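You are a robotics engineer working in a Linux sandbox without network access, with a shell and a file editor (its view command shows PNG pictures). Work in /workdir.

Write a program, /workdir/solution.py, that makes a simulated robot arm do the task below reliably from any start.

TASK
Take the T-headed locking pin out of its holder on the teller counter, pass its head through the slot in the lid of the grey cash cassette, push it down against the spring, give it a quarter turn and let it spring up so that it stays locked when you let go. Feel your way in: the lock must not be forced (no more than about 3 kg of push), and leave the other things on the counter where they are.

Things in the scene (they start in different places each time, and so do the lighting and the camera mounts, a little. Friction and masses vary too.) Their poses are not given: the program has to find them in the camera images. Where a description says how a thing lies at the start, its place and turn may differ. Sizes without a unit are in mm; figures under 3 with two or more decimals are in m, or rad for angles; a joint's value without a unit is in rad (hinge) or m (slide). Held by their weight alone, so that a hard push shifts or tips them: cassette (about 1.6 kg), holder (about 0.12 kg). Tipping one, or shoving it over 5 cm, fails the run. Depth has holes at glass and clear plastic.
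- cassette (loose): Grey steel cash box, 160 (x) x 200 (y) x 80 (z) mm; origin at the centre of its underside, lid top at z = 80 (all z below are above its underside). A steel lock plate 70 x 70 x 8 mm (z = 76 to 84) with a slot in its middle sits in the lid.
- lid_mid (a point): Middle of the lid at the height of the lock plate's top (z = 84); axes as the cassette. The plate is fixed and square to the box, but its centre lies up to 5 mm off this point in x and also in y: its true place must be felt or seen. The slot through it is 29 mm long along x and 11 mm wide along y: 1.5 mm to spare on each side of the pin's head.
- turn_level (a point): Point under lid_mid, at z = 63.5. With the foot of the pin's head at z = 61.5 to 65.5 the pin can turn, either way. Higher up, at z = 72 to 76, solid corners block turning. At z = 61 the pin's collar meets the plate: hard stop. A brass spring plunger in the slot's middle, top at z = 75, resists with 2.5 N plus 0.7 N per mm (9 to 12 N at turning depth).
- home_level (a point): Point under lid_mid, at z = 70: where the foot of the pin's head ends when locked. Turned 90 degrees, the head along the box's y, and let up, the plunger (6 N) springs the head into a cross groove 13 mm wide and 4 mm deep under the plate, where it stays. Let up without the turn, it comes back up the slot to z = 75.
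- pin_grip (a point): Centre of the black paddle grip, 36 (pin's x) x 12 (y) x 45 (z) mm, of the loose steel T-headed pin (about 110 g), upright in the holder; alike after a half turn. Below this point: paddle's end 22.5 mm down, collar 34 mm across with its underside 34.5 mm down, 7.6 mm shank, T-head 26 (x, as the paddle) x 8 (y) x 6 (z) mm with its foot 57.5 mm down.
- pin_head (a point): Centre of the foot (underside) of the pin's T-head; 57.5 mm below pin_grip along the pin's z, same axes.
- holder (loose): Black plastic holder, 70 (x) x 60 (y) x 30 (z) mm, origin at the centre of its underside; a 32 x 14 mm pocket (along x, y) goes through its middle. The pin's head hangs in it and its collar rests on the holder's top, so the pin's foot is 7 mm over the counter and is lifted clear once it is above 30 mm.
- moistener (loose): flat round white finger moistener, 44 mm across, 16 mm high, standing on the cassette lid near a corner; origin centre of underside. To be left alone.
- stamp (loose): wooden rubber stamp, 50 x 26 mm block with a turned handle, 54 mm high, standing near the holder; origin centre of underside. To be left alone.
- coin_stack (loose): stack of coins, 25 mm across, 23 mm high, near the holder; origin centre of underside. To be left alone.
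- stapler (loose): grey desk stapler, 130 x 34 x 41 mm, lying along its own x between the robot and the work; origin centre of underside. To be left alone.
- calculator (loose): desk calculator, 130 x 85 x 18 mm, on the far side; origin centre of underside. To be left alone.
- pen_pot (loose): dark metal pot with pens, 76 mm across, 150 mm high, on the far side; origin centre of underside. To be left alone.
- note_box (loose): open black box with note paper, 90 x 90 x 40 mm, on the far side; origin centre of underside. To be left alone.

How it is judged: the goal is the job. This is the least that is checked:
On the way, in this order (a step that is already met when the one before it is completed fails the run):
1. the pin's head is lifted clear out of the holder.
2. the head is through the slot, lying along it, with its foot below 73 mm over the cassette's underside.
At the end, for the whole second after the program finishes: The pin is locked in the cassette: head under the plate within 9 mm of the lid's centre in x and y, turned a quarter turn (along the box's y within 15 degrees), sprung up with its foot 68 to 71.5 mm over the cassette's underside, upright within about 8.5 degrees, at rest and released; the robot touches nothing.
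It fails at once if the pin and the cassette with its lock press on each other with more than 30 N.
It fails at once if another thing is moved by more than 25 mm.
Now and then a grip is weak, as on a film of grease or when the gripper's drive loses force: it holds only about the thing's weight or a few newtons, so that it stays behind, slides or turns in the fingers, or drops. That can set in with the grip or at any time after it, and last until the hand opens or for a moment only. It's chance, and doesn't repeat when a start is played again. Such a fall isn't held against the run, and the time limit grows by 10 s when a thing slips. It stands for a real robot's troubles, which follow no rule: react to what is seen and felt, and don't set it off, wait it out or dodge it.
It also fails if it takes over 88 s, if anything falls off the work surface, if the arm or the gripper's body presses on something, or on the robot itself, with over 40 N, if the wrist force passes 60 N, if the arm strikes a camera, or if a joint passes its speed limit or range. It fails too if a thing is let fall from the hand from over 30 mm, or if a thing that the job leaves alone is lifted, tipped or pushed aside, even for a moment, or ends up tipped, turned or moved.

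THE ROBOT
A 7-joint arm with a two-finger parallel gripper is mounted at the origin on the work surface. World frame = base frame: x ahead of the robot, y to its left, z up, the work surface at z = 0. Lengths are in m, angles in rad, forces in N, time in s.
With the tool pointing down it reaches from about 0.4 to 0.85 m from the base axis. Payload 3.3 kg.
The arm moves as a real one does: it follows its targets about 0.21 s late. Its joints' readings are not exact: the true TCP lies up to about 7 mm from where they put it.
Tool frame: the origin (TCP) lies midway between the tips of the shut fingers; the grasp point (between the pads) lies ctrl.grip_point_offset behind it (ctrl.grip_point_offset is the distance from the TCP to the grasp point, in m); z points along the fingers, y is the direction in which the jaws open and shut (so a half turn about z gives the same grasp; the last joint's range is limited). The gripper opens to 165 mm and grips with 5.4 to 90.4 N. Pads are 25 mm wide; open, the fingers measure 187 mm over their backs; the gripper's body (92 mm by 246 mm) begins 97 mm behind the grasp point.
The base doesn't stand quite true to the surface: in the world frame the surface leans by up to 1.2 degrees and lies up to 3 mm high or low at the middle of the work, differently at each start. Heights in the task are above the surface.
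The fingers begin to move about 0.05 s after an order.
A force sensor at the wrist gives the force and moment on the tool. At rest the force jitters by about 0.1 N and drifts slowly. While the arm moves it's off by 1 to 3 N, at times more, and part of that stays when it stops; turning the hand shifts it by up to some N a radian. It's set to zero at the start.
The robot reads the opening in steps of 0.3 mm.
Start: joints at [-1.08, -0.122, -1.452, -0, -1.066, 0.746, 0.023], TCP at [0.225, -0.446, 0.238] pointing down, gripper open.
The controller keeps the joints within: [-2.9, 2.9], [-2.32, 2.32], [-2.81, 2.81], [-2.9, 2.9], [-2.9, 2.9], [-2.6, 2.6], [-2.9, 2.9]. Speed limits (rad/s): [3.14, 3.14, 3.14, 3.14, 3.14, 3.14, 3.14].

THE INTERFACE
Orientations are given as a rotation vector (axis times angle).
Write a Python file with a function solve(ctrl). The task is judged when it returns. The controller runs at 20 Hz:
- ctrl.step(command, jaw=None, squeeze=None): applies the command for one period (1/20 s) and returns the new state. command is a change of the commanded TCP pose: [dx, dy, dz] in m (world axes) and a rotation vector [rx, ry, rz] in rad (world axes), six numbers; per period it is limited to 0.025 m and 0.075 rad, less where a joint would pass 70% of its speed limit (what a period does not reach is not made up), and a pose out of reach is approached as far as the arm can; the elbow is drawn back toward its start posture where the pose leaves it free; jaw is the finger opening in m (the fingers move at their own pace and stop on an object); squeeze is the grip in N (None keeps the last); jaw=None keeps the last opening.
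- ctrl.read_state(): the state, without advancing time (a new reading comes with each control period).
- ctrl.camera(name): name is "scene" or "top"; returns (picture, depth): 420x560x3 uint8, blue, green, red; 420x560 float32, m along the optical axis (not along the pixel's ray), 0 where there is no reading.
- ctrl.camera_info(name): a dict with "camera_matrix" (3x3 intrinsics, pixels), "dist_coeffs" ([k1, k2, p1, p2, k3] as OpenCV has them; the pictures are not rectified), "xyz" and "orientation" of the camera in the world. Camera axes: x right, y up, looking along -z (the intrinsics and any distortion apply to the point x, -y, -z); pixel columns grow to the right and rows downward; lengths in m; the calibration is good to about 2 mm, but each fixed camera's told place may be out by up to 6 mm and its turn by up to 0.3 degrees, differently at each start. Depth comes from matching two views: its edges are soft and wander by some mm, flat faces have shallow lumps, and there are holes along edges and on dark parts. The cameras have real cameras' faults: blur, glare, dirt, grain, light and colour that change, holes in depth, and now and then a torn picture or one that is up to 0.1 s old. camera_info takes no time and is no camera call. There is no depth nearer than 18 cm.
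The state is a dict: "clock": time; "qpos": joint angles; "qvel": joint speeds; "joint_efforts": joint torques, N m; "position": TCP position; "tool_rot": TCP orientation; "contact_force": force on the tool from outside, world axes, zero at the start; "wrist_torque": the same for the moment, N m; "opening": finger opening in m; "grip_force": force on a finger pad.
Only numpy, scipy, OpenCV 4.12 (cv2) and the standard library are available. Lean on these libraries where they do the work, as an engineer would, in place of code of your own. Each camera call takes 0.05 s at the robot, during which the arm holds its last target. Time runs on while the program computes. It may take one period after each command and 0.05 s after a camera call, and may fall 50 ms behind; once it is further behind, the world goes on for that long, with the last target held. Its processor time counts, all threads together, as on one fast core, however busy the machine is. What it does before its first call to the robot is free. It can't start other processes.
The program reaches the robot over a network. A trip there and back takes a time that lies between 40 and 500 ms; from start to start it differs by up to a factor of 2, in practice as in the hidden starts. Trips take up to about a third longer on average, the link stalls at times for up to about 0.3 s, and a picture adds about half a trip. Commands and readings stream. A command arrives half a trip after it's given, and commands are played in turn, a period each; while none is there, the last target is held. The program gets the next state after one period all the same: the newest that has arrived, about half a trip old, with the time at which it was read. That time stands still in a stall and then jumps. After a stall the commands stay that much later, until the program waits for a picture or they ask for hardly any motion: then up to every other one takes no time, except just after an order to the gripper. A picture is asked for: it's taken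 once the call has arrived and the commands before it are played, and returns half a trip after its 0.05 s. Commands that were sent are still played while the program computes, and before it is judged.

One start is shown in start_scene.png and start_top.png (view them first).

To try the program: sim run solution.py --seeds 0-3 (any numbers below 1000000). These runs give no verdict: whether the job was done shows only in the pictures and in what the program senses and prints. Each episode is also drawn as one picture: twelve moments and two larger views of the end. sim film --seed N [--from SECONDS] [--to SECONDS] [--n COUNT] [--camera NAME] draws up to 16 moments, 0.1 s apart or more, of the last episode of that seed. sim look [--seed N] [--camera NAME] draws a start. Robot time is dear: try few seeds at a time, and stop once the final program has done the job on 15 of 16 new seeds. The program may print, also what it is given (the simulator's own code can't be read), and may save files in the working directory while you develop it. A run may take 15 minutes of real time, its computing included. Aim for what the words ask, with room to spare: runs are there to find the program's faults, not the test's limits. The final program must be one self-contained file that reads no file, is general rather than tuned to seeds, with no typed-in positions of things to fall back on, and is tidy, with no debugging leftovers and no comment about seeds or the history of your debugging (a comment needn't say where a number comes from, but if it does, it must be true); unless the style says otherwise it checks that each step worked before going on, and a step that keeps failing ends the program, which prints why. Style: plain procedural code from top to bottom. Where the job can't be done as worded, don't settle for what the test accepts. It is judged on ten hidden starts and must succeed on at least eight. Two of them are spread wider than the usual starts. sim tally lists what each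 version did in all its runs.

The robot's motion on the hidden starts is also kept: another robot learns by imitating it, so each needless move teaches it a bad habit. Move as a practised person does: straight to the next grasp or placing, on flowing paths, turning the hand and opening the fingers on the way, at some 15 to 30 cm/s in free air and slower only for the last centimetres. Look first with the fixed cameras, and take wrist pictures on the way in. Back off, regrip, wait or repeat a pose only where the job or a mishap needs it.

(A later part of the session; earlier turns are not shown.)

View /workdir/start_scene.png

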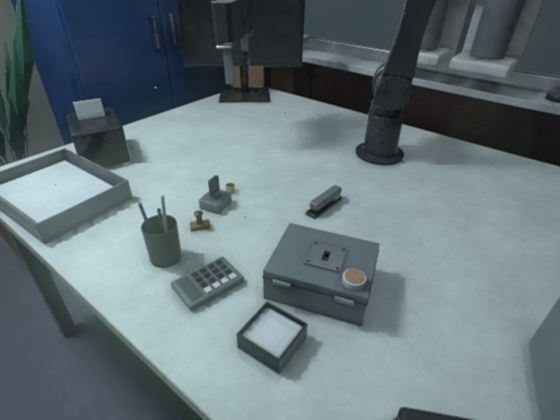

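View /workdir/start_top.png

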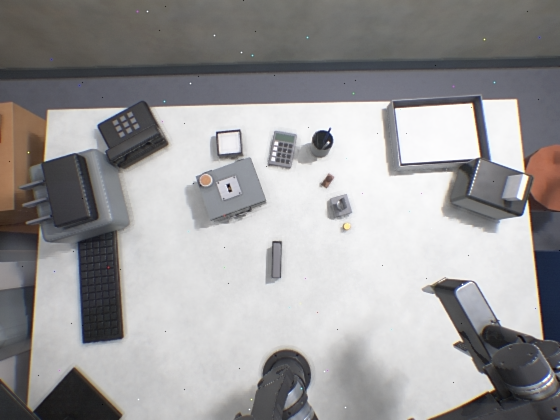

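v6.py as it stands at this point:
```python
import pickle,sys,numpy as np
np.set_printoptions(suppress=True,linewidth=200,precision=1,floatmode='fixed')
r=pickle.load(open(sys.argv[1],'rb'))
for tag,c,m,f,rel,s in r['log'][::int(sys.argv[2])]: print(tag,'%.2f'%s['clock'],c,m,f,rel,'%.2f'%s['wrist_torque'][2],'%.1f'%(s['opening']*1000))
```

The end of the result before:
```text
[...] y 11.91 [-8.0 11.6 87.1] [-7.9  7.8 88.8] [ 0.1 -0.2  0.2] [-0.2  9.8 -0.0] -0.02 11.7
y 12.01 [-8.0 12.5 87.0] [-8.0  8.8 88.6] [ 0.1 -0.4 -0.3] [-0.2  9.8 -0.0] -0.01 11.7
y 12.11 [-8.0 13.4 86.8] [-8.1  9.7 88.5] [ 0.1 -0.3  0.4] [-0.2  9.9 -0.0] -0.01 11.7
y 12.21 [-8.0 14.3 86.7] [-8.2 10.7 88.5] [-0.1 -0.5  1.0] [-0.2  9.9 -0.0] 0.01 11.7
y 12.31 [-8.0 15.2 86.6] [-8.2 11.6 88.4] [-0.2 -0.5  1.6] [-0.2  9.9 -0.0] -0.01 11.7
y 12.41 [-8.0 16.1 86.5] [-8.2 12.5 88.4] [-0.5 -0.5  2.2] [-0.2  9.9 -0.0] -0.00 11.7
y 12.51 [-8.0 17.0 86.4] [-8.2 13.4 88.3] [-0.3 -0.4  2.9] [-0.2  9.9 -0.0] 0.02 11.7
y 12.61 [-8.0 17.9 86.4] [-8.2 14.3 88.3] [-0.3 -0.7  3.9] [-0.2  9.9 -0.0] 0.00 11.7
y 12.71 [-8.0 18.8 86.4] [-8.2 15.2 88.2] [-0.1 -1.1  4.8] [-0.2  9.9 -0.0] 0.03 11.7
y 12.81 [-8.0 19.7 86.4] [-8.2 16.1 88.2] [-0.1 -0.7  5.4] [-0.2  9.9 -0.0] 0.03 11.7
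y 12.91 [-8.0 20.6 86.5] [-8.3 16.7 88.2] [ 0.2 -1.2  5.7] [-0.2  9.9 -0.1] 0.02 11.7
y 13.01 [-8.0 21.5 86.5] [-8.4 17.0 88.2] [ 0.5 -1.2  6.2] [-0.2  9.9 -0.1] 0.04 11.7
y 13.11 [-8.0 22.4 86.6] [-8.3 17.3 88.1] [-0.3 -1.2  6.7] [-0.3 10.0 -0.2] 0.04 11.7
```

```bash
cd /workdir; for f in -126 -290 275; do echo; python3 v6.py data/e2_$f.pkl 2 | grep -v touch | head -120; done
```

```text

 8.69 [ -8.0 -10.0  95.3] [-7.0 -9.9 96.6] [-0.1 -0.1 -0.0] [0.2 9.9 0.0] -0.11 11.7
y 11.19 [-8.0 -9.1 81.8] [ -7.2 -10.1  83.8] [0.1 0.3 4.2] [0.2 9.9 0.0] -0.13 11.7
y 11.30 [-8.0 -8.2 81.9] [ -7.1 -10.1  83.7] [-0.1  0.3  6.5] [ 0.2  9.9 -0.0] -0.12 11.7
y 11.39 [-8.0 -7.3 82.0] [ -7.1 -10.1  83.6] [0.3 0.1 8.2] [ 0.1  9.9 -0.0] -0.12 11.7
y 11.50 [-8.0 -6.4 82.2] [ -7.1 -10.1  83.6] [ 0.3 -0.3 10.3] [ 0.1  9.9 -0.0] -0.11 11.7
y 11.59 [-8.0 -5.5 82.4] [ -7.1 -10.0  83.6] [-0.2 -1.2  9.9] [ 0.1  9.9 -0.1] -0.03 11.7
y 11.70 [-8.0 -4.6 82.7] [-6.8 -9.7 83.6] [-0.0 -1.7  8.8] [ 0.2  9.8 -0.1] 0.01 11.7
y 11.79 [-8.0 -3.7 82.9] [-6.6 -9.3 83.6] [ 0.6 -1.7  8.0] [ 0.2  9.8 -0.1] -0.01 11.7
y 11.90 [-8.0 -2.8 83.0] [-6.3 -8.6 83.5] [ 0.6 -1.6  7.3] [ 0.2  9.8 -0.1] -0.02 11.7
y 12.00 [-8.0 -1.9 83.1] [-6.1 -7.8 83.5] [ 0.8 -2.0  6.2] [ 0.2  9.8 -0.1] -0.02 11.7
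y 12.10 [-8.0 -1.0 83.2] [-6.0 -7.7 83.5] [ 0.3 -3.6  5.4] [-0.0  9.7 -0.2] 0.09 11.7
x 12.19 [-7.1 -1.5 83.1] [-6.1 -7.6 83.6] [ 1.0 -4.4  4.1] [-0.0  9.7 -0.3] 0.13 11.7
x 12.29 [-6.2 -2.1 82.9] [-6.1 -7.1 83.7] [ 0.6 -5.5  3.0] [-0.0  9.8 -0.4] 0.14 11.7
x 12.39 [-5.3 -2.9 82.7] [-6.5 -5.0 83.6] [ 0.9 -4.9  4.9] [ 0.0  9.8 -0.2] 0.12 11.7
x 12.49 [-4.4 -3.6 82.6] [-6.6 -3.8 83.6] [ 0.1 -5.0  4.9] [ 0.1  9.9 -0.1] 0.14 11.7
x 12.59 [-3.5 -4.2 82.5] [-6.6 -2.7 83.7] [-0.0 -3.8  2.6] [ 0.1 10.0 -0.0] 0.10 11.7
x 12.70 [-2.6 -4.7 82.2] [-6.2 -2.3 83.6] [-1.1 -3.7  2.6] [ 0.1 10.1  0.1] 0.09 11.7
x 12.80 [-1.7 -5.2 82.0] [-5.1 -2.3 83.4] [-1.0 -3.4  1.4] [ 0.2 10.1  0.2] 0.07 11.7
x 12.90 [-0.8 -5.6 81.7] [-2.9 -2.3 82.8] [-0.1 -3.8  0.1] [0.2 9.9 0.2] 0.08 11.7
x 13.00 [ 0.1 -6.0 81.4] [-2.2 -2.3 82.7] [-1.8 -3.2  0.8] [ 0.2 10.0  0.3] 0.05 11.7
right 13.09 [-0.7 -5.4 81.0] [-2.1 -2.4 82.6] [-2.4 -1.5  1.2] [ 0.2 10.1  0.3] -0.01 11.7
right 13.19 [-1.6 -4.9 80.6] [-2.1 -2.4 82.5] [-2.7 -1.3  0.9] [ 0.2 10.2  0.4] -0.02 11.7
right 13.30 [-2.4 -4.4 80.2] [-2.0 -2.5 82.4] [-3.7  0.2  1.9] [ 0.3 10.0  0.4] -0.08 11.7
right 13.39 [-3.2 -3.8 79.8] [-1.6 -2.7 81.6] [-3.5  0.2  0.4] [0.3 9.3 0.3] -0.09 11.7
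right 13.50 [-3.2 -3.8 79.4] [-1.2 -2.9 81.1] [-3.2  0.5  0.3] [0.3 7.9 0.2] -0.11 11.7
right 13.60 [-3.2 -3.8 79.0] [-1.2 -3.1 80.8] [-2.6 -0.1 -0.4] [0.4 6.2 0.2] -0.09 11.7
right 13.69 [-3.2 -3.8 78.6] [-1.1 -3.6 80.9] [-1.7 -0.3 -0.3] [0.4 4.6 0.1] -0.10 11.7
right 13.79 [-3.2 -3.8 78.2] [-1.0 -4.1 81.0] [-1.0 -0.3  0.2] [ 0.3  2.8 -0.0] -0.10 11.7
push 13.89 [-3.4 -3.8 77.0] [-0.9 -4.4 80.9] [-0.8 -0.4  0.3] [ 0.2  1.4 -0.1] -0.10 11.7
push 14.00 [-3.7 -3.7 75.8] [-0.8 -4.7 80.4] [-0.7 -0.2  0.7] [ 0.2  0.5 -0.1] -0.11 11.7
push 14.10 [-3.9 -3.6 74.6] [-1.0 -4.7 79.3] [-0.6  0.1  0.8] [ 0.1  0.0 -0.1] -0.11 11.7
push 14.19 [-4.1 -3.6 73.4] [-1.3 -4.5 78.2] [-0.3 -0.4  1.2] [ 0.0 -0.1 -0.1] -0.11 11.7
push 14.29 [-4.3 -3.5 72.2] [-1.9 -4.1 76.9] [-0.4  0.2  0.9] [ 0.1 -0.1 -0.1] -0.10 11.7
push 14.40 [-4.4 -3.5 71.0] [-2.0 -4.1 76.1] [-0.4  0.2  3.6] [ 0.1 -0.2 -0.1] -0.11 11.7
push 14.50 [-4.5 -3.4 69.8] [-2.0 -4.1 75.2] [-0.1  0.4  3.6] [ 0.2 -0.2 -0.1] -0.12 11.7
push 14.60 [-4.7 -3.4 68.6] [-2.0 -4.1 74.1] [ 0.4 -0.2  4.6] [ 0.2 -0.2 -0.1] -0.11 11.7
push 14.70 [-4.8 -3.4 67.4] [-2.1 -4.0 72.9] [ 0.7 -0.6  5.5] [ 0.2 -0.3 -0.1] -0.11 11.7
push 14.80 [-4.9 -3.4 66.2] [-2.2 -4.0 71.8] [ 0.7 -0.7  6.2] [ 0.2 -0.3 -0.1] -0.10 11.7
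push 14.89 [-5.0 -3.4 65.0] [-2.4 -3.9 70.8] [ 0.9 -0.9  7.0] [ 0.2 -0.3 -0.1] -0.11 11.7
push 15.00 [-5.1 -3.4 63.8] [-2.4 -3.9 69.7] [ 0.7 -1.0  8.0] [ 0.2 -0.3 -0.1] -0.10 11.7
push 15.10 [-5.2 -3.3 62.6] [-2.4 -3.9 68.7] [ 0.4 -1.0  8.5] [ 0.2 -0.3 -0.1] -0.10 11.7
push 15.19 [-5.2 -3.3 61.4] [-2.4 -3.9 67.9] [ 0.3 -0.7  8.8] [ 0.2 -0.3 -0.1] -0.10 11.7
push 15.29 [-5.3 -3.3 60.4] [-2.4 -3.9 67.0] [ 0.3 -0.5  9.5] [ 0.2 -0.3 -0.2] -0.10 11.7
push 15.40 [-5.4 -3.3 59.4] [-2.4 -3.9 66.0] [ 0.5 -0.6 10.4] [ 0.2 -0.3 -0.2] -0.11 11.7
push 15.49 [-5.5 -3.3 58.7] [-2.4 -3.9 65.2] [ 0.2 -0.6 10.9] [ 0.2 -0.3 -0.2] -0.09 11.7
push 15.60 [-5.6 -3.3 58.0] [-2.4 -3.9 64.3] [-0.0 -0.5 11.3] [ 0.2 -0.4 -0.2] -0.09 11.7
push 15.70 [-5.7 -3.3 57.5] [-2.4 -3.9 63.6] [-0.1 -0.6 11.6] [ 0.2 -0.4 -0.2] -0.09 11.7
push 15.80 [-5.7 -3.3 57.1] [-2.4 -3.9 63.0] [ 0.0 -0.3 12.0] [ 0.2 -0.4 -0.2] -0.10 11.7
push 15.89 [-5.8 -3.3 56.8] [-2.3 -3.9 62.7] [-0.4  0.0 14.2] [ 0.2 -0.4 -0.2] -0.10 11.7
turn 15.99 [-5.9 -2.8 56.6] [-2.3 -3.9 62.6] [-0.5  0.1 16.9] [ 0.2 -0.4 -0.2] -0.12 11.7
turn 16.09 [-6.0 -2.2 56.4] [-2.3 -3.9 62.6] [-0.7  0.0 18.4] [ 0.2 -0.4 -0.2] -0.11 11.7
turn 16.20 [-6.1 -1.7 56.2] [-2.3 -4.0 62.6] [-0.7  0.3 19.3] [-0.1 -0.4 -0.2] -0.06 11.7
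turn 16.30 [-6.2 -1.2 56.1] [-2.3 -3.9 62.6] [-0.2  0.2 19.9] [-1.6 -0.5 -0.3] -0.07 11.7
turn 16.40 [-6.3 -0.7 55.9] [-2.3 -3.9 62.6] [-0.2 -0.3 20.4] [-4.3 -0.5 -0.3] -0.05 11.7
turn 16.49 [-6.4 -0.3 55.7] [-2.4 -3.9 62.6] [-0.7 -0.7 20.5] [-7.7 -0.6 -0.2] -0.07 11.7
turn 16.60 [-6.4  0.0 55.5] [-2.4 -3.8 62.6] [-0.4 -1.1 20.9] [-12.8  -0.6  -0.2] -0.06 11.7
turn 16.69 [-6.5  0.3 55.4] [-2.5 -3.6 62.6] [-0.0 -2.0 21.8] [-18.0  -0.7  -0.2] -0.05 11.7
turn 16.80 [-6.6  0.5 55.2] [-2.6 -3.5 62.6] [-0.4 -1.9 22.0] [-24.8  -0.7  -0.1] -0.03 11.7
turn 16.89 [-6.6  0.5 55.0] [-2.6 -3.3 62.6] [-0.2 -2.7 22.6] [-31.0  -0.7  -0.0] -0.03 11.7
turn 17.00 [-6.7  0.5 54.9] [-2.7 -3.1 62.6] [-0.8 -2.9 23.5] [-38.8  -0.7   0.1] -0.04 11.7
turn 17.09 [-6.8  0.4 54.7] [-2.7 -3.0 62.6] [-1.1 -3.2 23.2] [-45.5  -0.7   0.2] -0.03 11.7
turn 17.20 [-6.8  0.3 54.5] [-2.7 -2.8 62.6] [-1.4 -3.2 23.2] [-53.4  -0.7   0.2] -0.01 11.7
turn 17.30 [-6.9  0.1 54.4] [-2.6 -2.6 62.5] [-1.8 -4.4 24.1] [-60.4  -0.7   0.3] -0.02 11.7
turn 17.40 [-6.9 -0.3 54.2] [-2.3 -2.4 62.5] [-2.5 -4.8 23.9] [-67.0  -0.6   0.4] 0.00 11.7
turn 17.50 [-7.0 -0.7 54.0] [-2.0 -2.2 62.5] [-2.4 -4.4 24.1] [-73.0  -0.6   0.4] 0.01 11.7
turn 17.59 [-7.1 -1.1 53.9] [-1.8 -2.1 62.5] [-3.0 -4.2 24.1] [-77.9  -0.6   0.5] 0.01 11.7
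turn 17.70 [-7.3 -1.5 53.7] [-1.5 -2.1 62.6] [-2.5 -3.8 23.7] [-82.6  -0.6   0.6] 0.03 11.7
turn 17.79 [-7.5 -1.7 53.5] [-1.4 -2.1 62.6] [-3.1 -4.2 23.7] [-85.5  -0.5   0.6] 0.03 11.7
turn 17.89 [-7.6 -2.0 53.4] [-1.4 -2.2 62.6] [-3.0 -4.0 23.9] [-87.5  -0.5   0.6] 0.02 11.7
turn 17.99 [-7.8 -2.3 53.2] [-1.3 -2.2 62.6] [-3.1 -3.6 23.4] [-88.5  -0.5   0.6] 0.03 11.7
turn 18.10 [-8.0 -2.5 53.0] [-1.4 -2.3 62.6] [-2.4 -2.9 23.3] [-89.0  -0.5   0.6] 0.00 11.7
turn 18.19 [-8.2 -2.5 52.9] [-1.4 -2.4 62.6] [-2.2 -2.5 23.3] [-89.2  -0.5   0.6] 0.02 11.7
centre 18.30 [-8.5 -2.8 52.7] [-1.4 -2.4 62.6] [-2.0 -2.2 24.0] [-89.3  -0.5   0.7] 0.04 11.7
centre 18.40 [-8.8 -3.0 52.5] [-1.4 -2.4 62.6] [-1.8 -2.1 25.0] [-89.3  -0.5   0.7] -0.00 11.7
centre 18.49 [-9.1 -3.3 52.4] [-1.4 -2.4 62.5] [-1.7 -1.5 26.2] [-89.3  -0.5   0.7] -0.00 11.7
centre 18.60 [-9.4 -3.5 52.2] [-1.4 -2.4 62.5] [-1.4 -1.0 27.3] [-89.3  -0.4   0.7] -0.01 11.7
centre 18.70 [-9.7 -3.8 52.1] [-1.5 -2.4 62.5] [-0.9 -0.7 28.5] [-89.3  -0.4   0.7] -0.01 11.7
centre 18.80 [-10.0  -4.0  51.9] [-1.5 -2.5 62.5] [-0.9 -0.3 29.7] [-89.3  -0.4   0.7] -0.01 11.7
centre 18.89 [-10.3  -4.3  51.7] [-1.5 -2.5 62.5] [-0.8  0.3 31.0] [-89.3  -0.4   0.7] -0.01 11.7
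centre 19.00 [-10.6  -4.5  51.6] [-1.6 -2.6 62.5] [-0.6  0.8 32.4] [-89.3  -0.4   0.7] -0.02 11.7
centre 19.09 [-10.9  -4.7  51.4] [-1.6 -2.6 62.5] [-0.6  1.1 33.3] [-89.3  -0.4   0.8] -0.02 11.7
centre 19.19 [-11.1  -4.9  51.3] [-1.7 -2.9 62.5] [-0.6  1.0 33.8] [-89.3  -0.4   0.8] -0.01 11.7
up 19.29 [-11.1  -4.9  51.9] [-1.9 -3.1 62.5] [-0.3  1.3 34.0] [-89.3  -0.4   0.8] -0.00 11.7
up 19.39 [-11.1  -4.9  52.5] [-2.0 -3.4 62.5] [-0.3  0.9 33.9] [-89.3  -0.4   0.8] -0.02 11.7
up 19.50 [-11.1  -4.9  53.1] [-2.1 -3.5 62.5] [-0.2  1.2 33.1] [-89.3  -0.4   0.8] -0.01 11.7
up 19.59 [-11.1  -4.9  53.7] [-2.1 -3.5 62.5] [-0.0  0.9 32.2] [-89.3  -0.4   0.8] -0.00 11.7
up 19.69 [-11.1  -4.9  54.3] [-2.1 -3.5 62.5] [-0.0  0.8 31.5] [-89.3  -0.4   0.8] 0.00 11.7
up 19.79 [-11.1  -4.9  54.9] [-2.1 -3.5 62.5] [ 0.1  0.7 30.4] [-89.3  -0.4   0.8] -0.03 11.7
up 19.89 [-11.1  -4.9  55.5] [-2.1 -3.5 62.5] [ 0.3  0.7 29.4] [-89.3  -0.4   0.8] -0.01 11.7
up 20.00 [-11.1  -4.9  56.1] [-2.1 -3.5 62.5] [ 0.2  0.5 28.8] [-89.3  -0.4   0.8] 0.00 11.7
up 20.09 [-11.1  -4.9  56.7] [-2.1 -3.6 62.6] [ 0.3  0.4 27.8] [-89.3  -0.4   0.8] -0.01 11.7
up 20.20 [-11.1  -4.9  57.3] [-2.1 -3.6 62.6] [ 0.2  0.4 26.0] [-89.3  -0.4   0.8] 0.01 11.7
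up 20.29 [-11.1  -4.9  57.9] [-2.2 -3.6 62.6] [ 0.0 -0.1 23.8] [-89.3  -0.4   0.8] 0.00 11.7
up 20.40 [-11.1  -4.9  58.5] [-2.2 -3.6 62.6] [ 0.5 -0.7 21.1] [-89.3  -0.4   0.8] -0.00 11.7
up 20.49 [-11.1  -4.9  59.1] [-2.4 -3.6 62.7] [ 0.6 -1.3 18.9] [-89.3  -0.4   0.8] -0.00 11.7
up 20.60 [-11.1  -4.9  59.7] [-2.8 -3.6 62.7] [ 0.2 -2.2 16.5] [-89.3  -0.4   0.8] -0.02 11.7
up 20.70 [-11.1  -4.9  60.3] [-3.3 -3.5 62.7] [-0.2 -3.3 14.9] [-89.3  -0.3   0.7] -0.02 11.7
up 20.79 [-11.1  -4.9  60.9] [-3.9 -3.5 62.7] [-0.8 -3.7 13.3] [-89.4  -0.3   0.7] -0.02 11.7
up 20.90 [-11.1  -4.9  61.5] [-4.6 -3.5 62.8] [-1.4 -4.4 11.8] [-89.4  -0.3   0.6] -0.01 11.7
up 21.00 [-11.1  -4.9  62.1] [-5.0 -3.4 63.1] [-1.3 -4.0 11.7] [-89.4  -0.3   0.6] -0.01 11.7
up 21.10 [-11.1  -4.9  62.7] [-5.2 -3.4 63.5] [-1.4 -4.3 11.4] [-89.4  -0.2   0.5] -0.03 11.7
up 21.20 [-11.1  -4.9  63.3] [-5.4 -3.4 63.9] [-1.4 -4.3 10.9] [-89.4  -0.2   0.5] -0.01 11.7
up 21.29 [-11.1  -4.9  63.9] [-5.5 -3.4 64.2] [-1.1 -4.4 10.7] [-89.4  -0.2   0.5] -0.02 11.7
up 21.40 [-11.1  -4.9  64.5] [-5.8 -3.4 64.6] [-1.6 -4.5 10.3] [-89.4  -0.2   0.5] -0.02 11.7
up 21.50 [-11.1  -4.9  65.1] [-6.2 -3.4 65.0] [-2.1 -4.7  0.3] [-89.4  -0.2   0.4] -0.02 11.7
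rest 21.60 [-11.1  -4.9  65.1] [-9.4 -2.6 64.3] [-4.0 -5.7  0.9] [-89.5  -0.0   0.1] -0.00 11.7
rest 21.70 [-11.1  -4.9  65.1] [-9.6 -3.0 64.5] [-2.1 -4.8  0.4] [-89.6  -0.0   0.1] -0.02 11.7
rest 21.79 [-11.1  -4.9  65.1] [-9.6 -3.4 65.0] [-1.4 -4.1  0.0] [-89.7  -0.0   0.1] -0.01 11.7

 9.64 [ -8.0 -10.0  95.3] [ -8.3 -11.0  98.0] [-0.0  0.2 -0.1] [-0.2  9.8 -0.0] -0.01 11.7
y 11.74 [-8.0 -9.6 84.0] [ -8.5 -11.3  87.5] [-0.1  0.5  2.8] [-0.2  9.8 -0.0] 0.00 11.7
y 11.85 [-8.0 -8.7 83.9] [ -8.5 -11.3  87.3] [-0.4  0.5  5.7] [-0.2  9.8 -0.1] 0.00 11.7
y 11.94 [-8.0 -7.8 84.0] [ -8.5 -11.3  87.2] [-0.7  0.6  7.4] [-0.2  9.8 -0.1] 0.00 11.7
y 12.04 [-8.0 -6.9 84.2] [ -8.4 -11.2  87.2] [-0.8 -0.3  9.0] [-0.4  9.8 -0.1] 0.01 11.7
y 12.14 [-8.0 -6.0 84.4] [ -8.5 -11.1  87.1] [-0.6 -0.5 10.7] [-0.5  9.8 -0.1] 0.04 11.7
y 12.25 [-8.0 -5.1 84.7] [ -8.5 -11.1  87.1] [-0.5 -0.4 10.4] [-0.6  9.8 -0.2] 0.02 11.7
y 12.34 [-8.0 -4.2 84.9] [ -8.5 -11.0  87.1] [-0.4 -0.7  9.6] [-0.7  9.7 -0.2] 0.02 11.7
y 12.44 [-8.0 -3.3 85.1] [ -8.5 -10.9  87.2] [-0.3 -1.6  8.7] [-0.7  9.7 -0.2] 0.04 11.7
y 12.55 [-8.0 -2.4 85.3] [ -8.3 -10.2  87.2] [-0.3 -1.6  7.8] [-0.7  9.7 -0.3] 0.05 11.7
y 12.64 [-8.0 -1.5 85.4] [-8.2 -9.5 87.2] [ 0.3 -1.5  7.0] [-0.7  9.7 -0.3] 0.03 11.7
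y 12.74 [-8.0 -0.6 85.6] [-8.2 -8.6 87.2] [ 0.2 -1.0  6.3] [-0.7  9.7 -0.3] 0.05 11.7
y 12.84 [-8.0  0.3 85.6] [-8.3 -7.7 87.2] [ 0.2 -1.1  5.7] [-0.7  9.7 -0.3] 0.03 11.7
y 12.94 [-8.0  1.2 85.7] [-8.8 -5.5 87.1] [ 0.8 -0.4  3.8] [-0.6  9.8 -0.2] 0.01 11.7
y 13.04 [-8.0  2.1 85.6] [-9.3 -2.0 86.2] [-0.1 -0.1 -0.4] [-0.4  9.9  0.0] -0.00 11.7
x 13.14 [-7.5  2.5 85.4] [-8.0 -0.8 86.6] [ 0.6 -2.3 -0.1] [-0.2  9.8 -0.1] 0.07 11.7
x 13.24 [-6.6  2.4 85.0] [-8.7 -0.5 87.3] [-0.3 -0.2  0.4] [-0.3  9.8 -0.0] -0.01 11.7
x 13.35 [-5.7  2.7 84.7] [-8.2  1.1 87.5] [-0.0 -0.5  0.9] [-0.2  9.8 -0.0] -0.00 11.7
x 13.44 [-4.8  2.9 84.4] [-6.9  3.0 87.5] [0.8 0.7 1.1] [-0.0  9.8 -0.0] 0.00 11.7
x 13.54 [-3.9  3.2 84.2] [-6.7  3.4 87.5] [ 0.0 -0.1  1.3] [-0.1  9.8  0.0] 0.01 11.7
x 13.64 [-3.0  3.5 83.9] [-6.7  3.4 87.5] [ 0.2 -0.1  1.7] [-0.1  9.8  0.0] -0.00 11.7
x 13.75 [-2.1  3.8 83.7] [-6.2  3.3 87.4] [-0.7 -0.1  2.9] [-0.1  9.9  0.0] -0.02 11.7
x 13.84 [-1.2  4.0 83.5] [-5.1  3.0 87.3] [-0.6 -0.0  3.5] [-0.0  9.8  0.0] 0.02 11.7
x 13.94 [-0.3  4.3 83.3] [-3.9  2.8 87.2] [-1.0  0.1  5.0] [-0.1  9.8 -0.0] 0.00 11.7
x 14.04 [ 0.6  4.6 83.2] [-2.9  2.8 87.1] [-1.2  0.1  6.4] [-0.2  9.8 -0.0] 0.03 11.7
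x 14.15 [ 1.5  4.9 83.1] [-2.5  2.9 87.1] [-1.2 -0.3  6.9] [-0.2  9.9 -0.0] 0.04 11.7
x 14.24 [ 2.4  5.2 83.1] [-2.5  2.9 87.1] [-0.9  0.0  6.8] [-0.3  9.9  0.0] 0.01 11.7
x 14.34 [ 3.3  5.5 83.1] [-2.5  2.9 87.1] [-1.3  0.2  7.3] [-0.3 10.0  0.1] -0.00 11.7
x 14.44 [ 4.2  5.8 83.0] [-2.3  2.8 87.1] [-1.5  0.3  7.5] [-0.4 10.0  0.1] -0.00 11.7
x 14.54 [ 5.1  6.2 83.0] [-1.1  2.8 87.1] [-1.5 -0.1  7.5] [-0.4 10.0  0.0] 0.04 11.7
x 14.65 [ 6.0  6.5 83.0] [-0.1  3.0 87.1] [-1.0 -0.4  7.2] [-0.4 10.0  0.0] 0.01 11.7
x 14.74 [ 6.9  6.6 83.0] [ 0.1  3.2 87.1] [-2.8 -1.1  7.7] [-0.6 10.1 -0.0] 0.06 11.7
x 14.84 [ 7.8  6.7 83.0] [ 0.2  3.2 87.1] [-3.4 -1.2  7.7] [-0.7 10.2 -0.0] 0.07 11.7
x 14.94 [ 8.7  6.8 82.9] [ 0.3  3.2 87.1] [-3.7 -0.8  7.9] [-0.7 10.2 -0.1] 0.06 11.7
x 15.05 [ 9.6  6.9 82.9] [ 0.4  3.2 87.1] [-4.4 -1.0  8.1] [-0.7 10.4 -0.1] 0.05 11.7
right 15.14 [ 7.0  5.6 82.5] [ 0.5  3.3 87.1] [-4.9 -1.1  8.4] [-0.7 10.4 -0.1] 0.07 11.7
right 15.25 [ 4.5  4.3 82.1] [ 0.6  3.3 87.1] [-5.5 -1.0  8.6] [-0.7 10.5 -0.1] 0.05 11.7
right 15.35 [ 1.9  3.0 81.7] [ 0.5  3.1 87.0] [-4.4 -0.0  9.4] [-0.6 10.3 -0.0] 0.01 11.7
right 15.44 [-0.6  1.7 81.3] [ 0.4  3.0 86.8] [-4.1 -0.6 10.7] [-0.4  9.6  0.1] 0.02 11.7
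right 15.54 [-0.6  1.7 80.9] [ 0.2  2.8 86.5] [-1.8  1.0 10.6] [-0.3  8.3  0.2] -0.03 11.7
right 15.64 [-0.6  1.7 80.5] [ 0.1  2.8 86.1] [-1.1  0.7 10.2] [-0.1  6.7  0.1] 0.01 11.7
right 15.74 [-0.6  1.7 80.1] [-0.1  2.6 85.7] [-0.4  1.2  9.1] [-0.0  4.9  0.2] 0.01 11.7
right 15.85 [-0.6  1.7 79.7] [-0.3  2.3 85.4] [-0.9  1.2  8.5] [-0.0  3.1  0.2] 0.00 11.7
push 15.94 [-0.7  1.6 78.5] [-0.4  2.2 85.1] [-0.5  1.2  8.9] [-0.0  1.8  0.1] 0.01 11.7
push 16.04 [-0.7  1.6 77.3] [-0.4  2.1 84.9] [-1.3  1.3 10.5] [-0.0  0.8  0.1] 0.01 11.7
push 16.14 [-0.7  1.5 76.1] [-0.3  2.0 84.9] [-1.6  1.9 14.1] [-0.0  0.3  0.1] 0.02 11.7
turn 16.24 [-0.8  2.1 74.1] [-0.3  2.0 84.8] [-1.8  2.4 18.1] [-0.0  0.1  0.1] 0.03 11.7
turn 16.35 [-0.8  2.7 72.1] [-0.3  1.9 84.7] [-2.8  3.0 23.1] [-0.0 -0.0  0.1] 0.07 11.7
turn 16.44 [-0.8  3.3 70.0] [ 0.1  1.7 84.6] [-3.7  2.8 27.8] [-0.5 -0.2  0.0] 0.05 11.7
turn 16.54 [-0.9  3.9 68.0] [ 1.1  1.0 84.5] [-3.7  2.5 32.8] [-1.8 -0.3 -0.1] 0.09 11.7
turn 16.64 [-1.1  4.5 66.0] [ 2.3  0.2 84.4] [-3.9  2.8 37.9] [-4.2 -0.6 -0.2] 0.09 11.7
turn 16.74 [-1.5  5.1 64.0] [ 3.7 -0.6 84.2] [-3.4  2.0 41.9] [-7.8 -0.8 -0.3] 0.10 11.7
turn 16.84 [-2.0  5.7 62.1] [ 5.3 -1.1 84.0] [-2.8  3.5 46.3] [-12.4  -1.1  -0.3] 0.13 11.7
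turn 16.94 [-2.6  6.3 60.1] [ 6.9 -1.5 83.9] [-3.6  4.3 52.0] [-17.9  -1.4  -0.3] 0.14 11.7
turn 17.04 [-3.4  6.9 58.2] [ 8.8 -2.0 83.9] [-3.1  4.1 53.6] [-24.1  -1.8  -0.2] 0.13 11.7
turn 17.14 [-4.4  7.5 56.2] [10.6 -2.6 83.9] [-1.6  3.8 50.7] [-30.8  -2.1   0.0] 0.10 11.7
turn 17.24 [-5.5  8.1 54.3] [12.2 -3.2 83.9] [-1.4  2.5 55.0] [-38.0  -2.4   0.3] 0.13 11.7

 8.07 [ -8.0 -10.0  95.3] [ -7.5 -11.3  97.9] [-0.1  0.0  0.1] [-0.1  9.7 -0.0] 0.01 11.7
y 9.97 [-8.0 -9.1 85.4] [ -7.6 -11.1  88.7] [-0.1 -0.5  4.9] [-0.2  9.7 -0.0] 0.03 11.7
y 10.07 [-8.0 -8.2 85.5] [ -7.6 -11.1  88.6] [-0.1 -0.9  5.5] [-0.2  9.7 -0.0] 0.04 11.7
y 10.18 [-8.0 -7.3 85.6] [ -7.7 -11.1  88.5] [ 0.3 -0.7  8.8] [-0.2  9.7 -0.0] 0.03 11.7
y 10.28 [-8.0 -6.4 85.8] [ -7.7 -11.1  88.4] [ 0.3 -0.4 10.5] [-0.2  9.8 -0.1] 0.02 11.7
y 10.38 [-8.0 -5.5 86.1] [ -7.7 -11.1  88.5] [ 0.4 -0.8 10.1] [-0.2  9.8 -0.1] 0.03 11.7
y 10.47 [-8.0 -4.6 86.3] [ -7.6 -11.0  88.5] [-0.2 -1.1  9.7] [-0.3  9.9 -0.2] 0.04 11.7
y 10.57 [-8.0 -3.7 86.5] [ -7.6 -11.0  88.5] [-0.1 -1.5  9.5] [-0.4  9.9 -0.2] 0.06 11.7
y 10.68 [-8.0 -2.8 86.7] [ -7.6 -10.9  88.5] [-0.3 -1.6  9.1] [-0.4  9.9 -0.3] 0.09 11.7
y 10.78 [-8.0 -1.9 86.9] [ -7.4 -10.1  88.5] [-0.2 -1.3  8.2] [-0.4  9.9 -0.4] 0.05 11.7
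y 10.88 [-8.0 -1.0 87.1] [-7.2 -9.2 88.5] [-0.3 -1.5  7.5] [-0.4  9.9 -0.4] 0.05 11.7
y 10.97 [-8.0 -0.1 87.2] [-7.1 -8.4 88.5] [ 0.0 -1.2  6.9] [-0.4  9.9 -0.4] 0.03 11.7
y 11.07 [-8.0  0.8 87.3] [-7.0 -7.6 88.4] [ 0.1 -1.1  6.2] [-0.4  9.9 -0.4] 0.07 11.7
y 11.18 [-8.0  1.7 87.4] [-6.8 -6.7 88.4] [-0.2 -1.1  5.0] [-0.4  9.8 -0.4] 0.04 11.7
y 11.28 [-8.0  2.6 87.5] [-5.8 -3.6 88.2] [-1.2 -0.8  0.9] [-0.3  9.7 -0.2] 0.02 11.7
y 11.38 [-8.0  3.5 87.3] [-6.7 -0.8 87.9] [ 0.5 -0.5 -0.4] [-0.2  9.7 -0.0] 0.01 11.7
x 11.47 [-7.5  3.9 87.1] [-8.5 -0.0 88.3] [-0.1 -1.9 -0.1] [-0.0  9.7 -0.2] 0.08 11.7
x 11.57 [-6.6  3.9 86.8] [-8.3  2.0 88.9] [0.7 0.1 0.1] [ 0.0  9.7 -0.0] -0.00 11.7
x 11.68 [-5.7  4.2 86.4] [-8.7  4.1 89.4] [-0.8  0.4 -0.1] [0.1 9.8 0.1] -0.00 11.7
x 11.78 [-4.8  4.5 86.1] [-7.9  4.1 89.3] [0.2 0.0 0.0] [0.1 9.8 0.1] -0.00 11.7
x 11.88 [-3.9  4.8 85.8] [-7.5  4.5 89.1] [0.1 0.3 0.0] [0.0 9.8 0.1] -0.02 11.7
x 11.97 [-3.0  5.2 85.5] [-6.1  4.3 88.9] [0.1 0.3 0.8] [0.0 9.8 0.1] -0.01 11.7
x 12.07 [-2.1  5.5 85.2] [-4.8  4.2 88.8] [-0.1  0.2  1.4] [-0.0  9.8  0.0] -0.00 11.7
x 12.18 [-1.2  5.8 84.9] [-3.7  4.2 88.7] [-0.4  0.2  2.4] [-0.0  9.8  0.0] 0.00 11.7
x 12.28 [-0.3  6.1 84.7] [-2.7  4.4 88.6] [-0.6 -0.3  4.0] [-0.1  9.8  0.0] 0.02 11.7
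x 12.38 [ 0.6  6.4 84.6] [-1.8  4.5 88.5] [-0.9  0.2  5.2] [-0.1  9.8  0.0] 0.01 11.7
x 12.47 [ 1.5  6.8 84.5] [-1.4  4.4 88.5] [-1.2  0.2  6.4] [ 0.1  9.8 -0.0] -0.01 11.7
x 12.57 [ 2.4  7.1 84.4] [-0.9  4.4 88.5] [-1.3  0.1  7.1] [ 0.1  9.9 -0.1] 0.02 11.7
x 12.68 [ 3.3  7.4 84.4] [-0.1  4.5 88.4] [-1.5 -0.3  7.7] [ 0.1  9.9 -0.1] 0.03 11.7
x 12.78 [ 4.2  7.6 84.4] [ 0.8  4.7 88.4] [-1.4 -0.0  7.9] [ 0.0  9.9 -0.1] 0.04 11.7
x 12.88 [ 5.1  7.9 84.4] [ 1.7  5.0 88.4] [-1.8 -0.2  8.2] [-0.1  9.9 -0.1] 0.01 11.7
x 12.97 [ 6.0  8.2 84.4] [ 2.6  5.3 88.5] [-1.6 -0.5  8.1] [-0.1  9.9 -0.1] 0.03 11.7
x 13.07 [ 6.9  8.4 84.4] [ 3.5  5.6 88.4] [-1.4 -0.5  7.4] [-0.1  9.9 -0.1] 0.03 11.7
x 13.18 [ 7.8  8.6 84.4] [ 3.9  5.6 88.4] [-2.9  0.0  8.3] [-0.1  9.9 -0.2] 0.00 11.7
x 13.28 [ 8.7  8.9 84.4] [ 4.1  5.5 88.4] [-4.1  0.5  8.7] [ 0.0 10.0 -0.2] -0.00 11.7
x 13.38 [ 9.6  9.3 84.4] [ 4.2  5.4 88.4] [-4.7  0.2  8.7] [ 0.2 10.1 -0.2] 0.02 11.7
right 13.47 [ 8.0  8.0 84.0] [ 5.8  5.9 88.5] [-0.8 -0.4  8.7] [-0.0 10.0 -0.2] 0.03 11.7
right 13.57 [ 6.4  6.6 83.6] [ 7.3  6.3 88.5] [-2.3 -0.1  8.1] [-0.1  9.9 -0.2] 0.01 11.7
right 13.68 [ 4.8  5.3 83.2] [ 8.6  6.4 88.4] [-0.9  0.5  9.1] [-0.2  9.5 -0.1] -0.01 11.7
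right 13.78 [ 3.2  3.9 82.8] [ 8.6  6.3 88.3] [-1.0  1.3  9.8] [0.0 8.6 0.0] -0.02 11.7
right 13.88 [ 3.2  3.9 82.4] [ 8.4  6.4 88.0] [-1.2  1.0  9.6] [-0.0  7.2  0.2] -0.00 11.7
right 13.97 [ 3.2  3.9 82.0] [ 8.1  6.4 87.8] [-0.6  2.0  9.1] [-0.0  5.5  0.3] -0.02 11.7
right 14.07 [ 3.2  3.9 81.6] [ 7.9  6.2 87.5] [0.3 1.8 8.7] [-0.0  3.8  0.3] 0.02 11.7
right 14.18 [ 3.2  3.9 81.2] [ 7.7  6.0 87.3] [0.2 1.8 8.6] [-0.0  2.2  0.3] 0.01 11.7
push 14.28 [ 2.8  3.7 80.0] [ 7.5  6.1 87.1] [-0.3  1.7  8.4] [-0.0  0.9  0.4] 0.02 11.7
push 14.38 [ 2.4  3.5 78.8] [ 7.4  6.2 86.9] [-0.1  1.5 10.4] [0.0 0.1 0.4] 0.02 11.7
push 14.47 [ 2.0  3.3 77.6] [ 7.4  6.2 86.8] [-0.8  1.1 13.8] [ 0.0 -0.3  0.4] 0.01 11.7
turn 14.57 [ 1.5  3.9 75.5] [ 7.4  6.3 86.8] [-1.2  0.8 17.4] [-0.0 -0.5  0.5] -0.01 11.7
turn 14.68 [ 1.1  4.5 73.4] [ 7.3  6.3 86.7] [-1.0  0.8 21.3] [-0.0 -0.6  0.5] -0.00 11.7
turn 14.78 [ 0.7  5.1 71.3] [ 7.3  6.3 86.7] [-1.2 -0.0 27.2] [ 0.5 -0.7  0.5] -0.02 11.7
turn 14.88 [ 0.3  5.5 69.3] [ 7.5  6.5 86.6] [-1.4 -1.8 33.3] [ 2.2 -0.8  0.5] -0.05 11.7
turn 14.97 [-0.1  5.6 67.2] [ 8.0  7.1 86.5] [-2.4 -3.0 39.6] [ 4.9 -0.9  0.5] -0.06 11.7
turn 15.07 [-0.6  5.4 65.1] [ 8.9  8.1 86.5] [-2.4 -2.7 45.2] [ 8.8 -1.1  0.6] -0.06 11.7
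turn 15.18 [-1.2  5.5 63.0] [10.1  9.4 86.4] [-3.6 -2.3 49.9] [13.6 -1.4  0.7] -0.06 11.7
turn 15.28 [-2.0  5.5 61.0] [11.7 11.2 86.4] [-3.5 -2.5 52.4] [19.3 -1.7  0.7] -0.04 11.7
turn 15.38 [-2.8  5.6 58.9] [13.2 12.9 86.3] [-3.1 -1.1 55.2] [25.7 -2.1  0.7] -0.05 11.7
turn 15.47 [-3.9  5.8 56.9] [14.2 14.3 86.4] [-2.3 -1.8 53.7] [32.6 -2.5  0.5] -0.04 11.7
turn 15.57 [-5.0  5.9 54.8] [15.0 15.4 86.3] [-3.0 -1.0 60.8] [39.8 -2.8  0.2] -0.02 11.7
```

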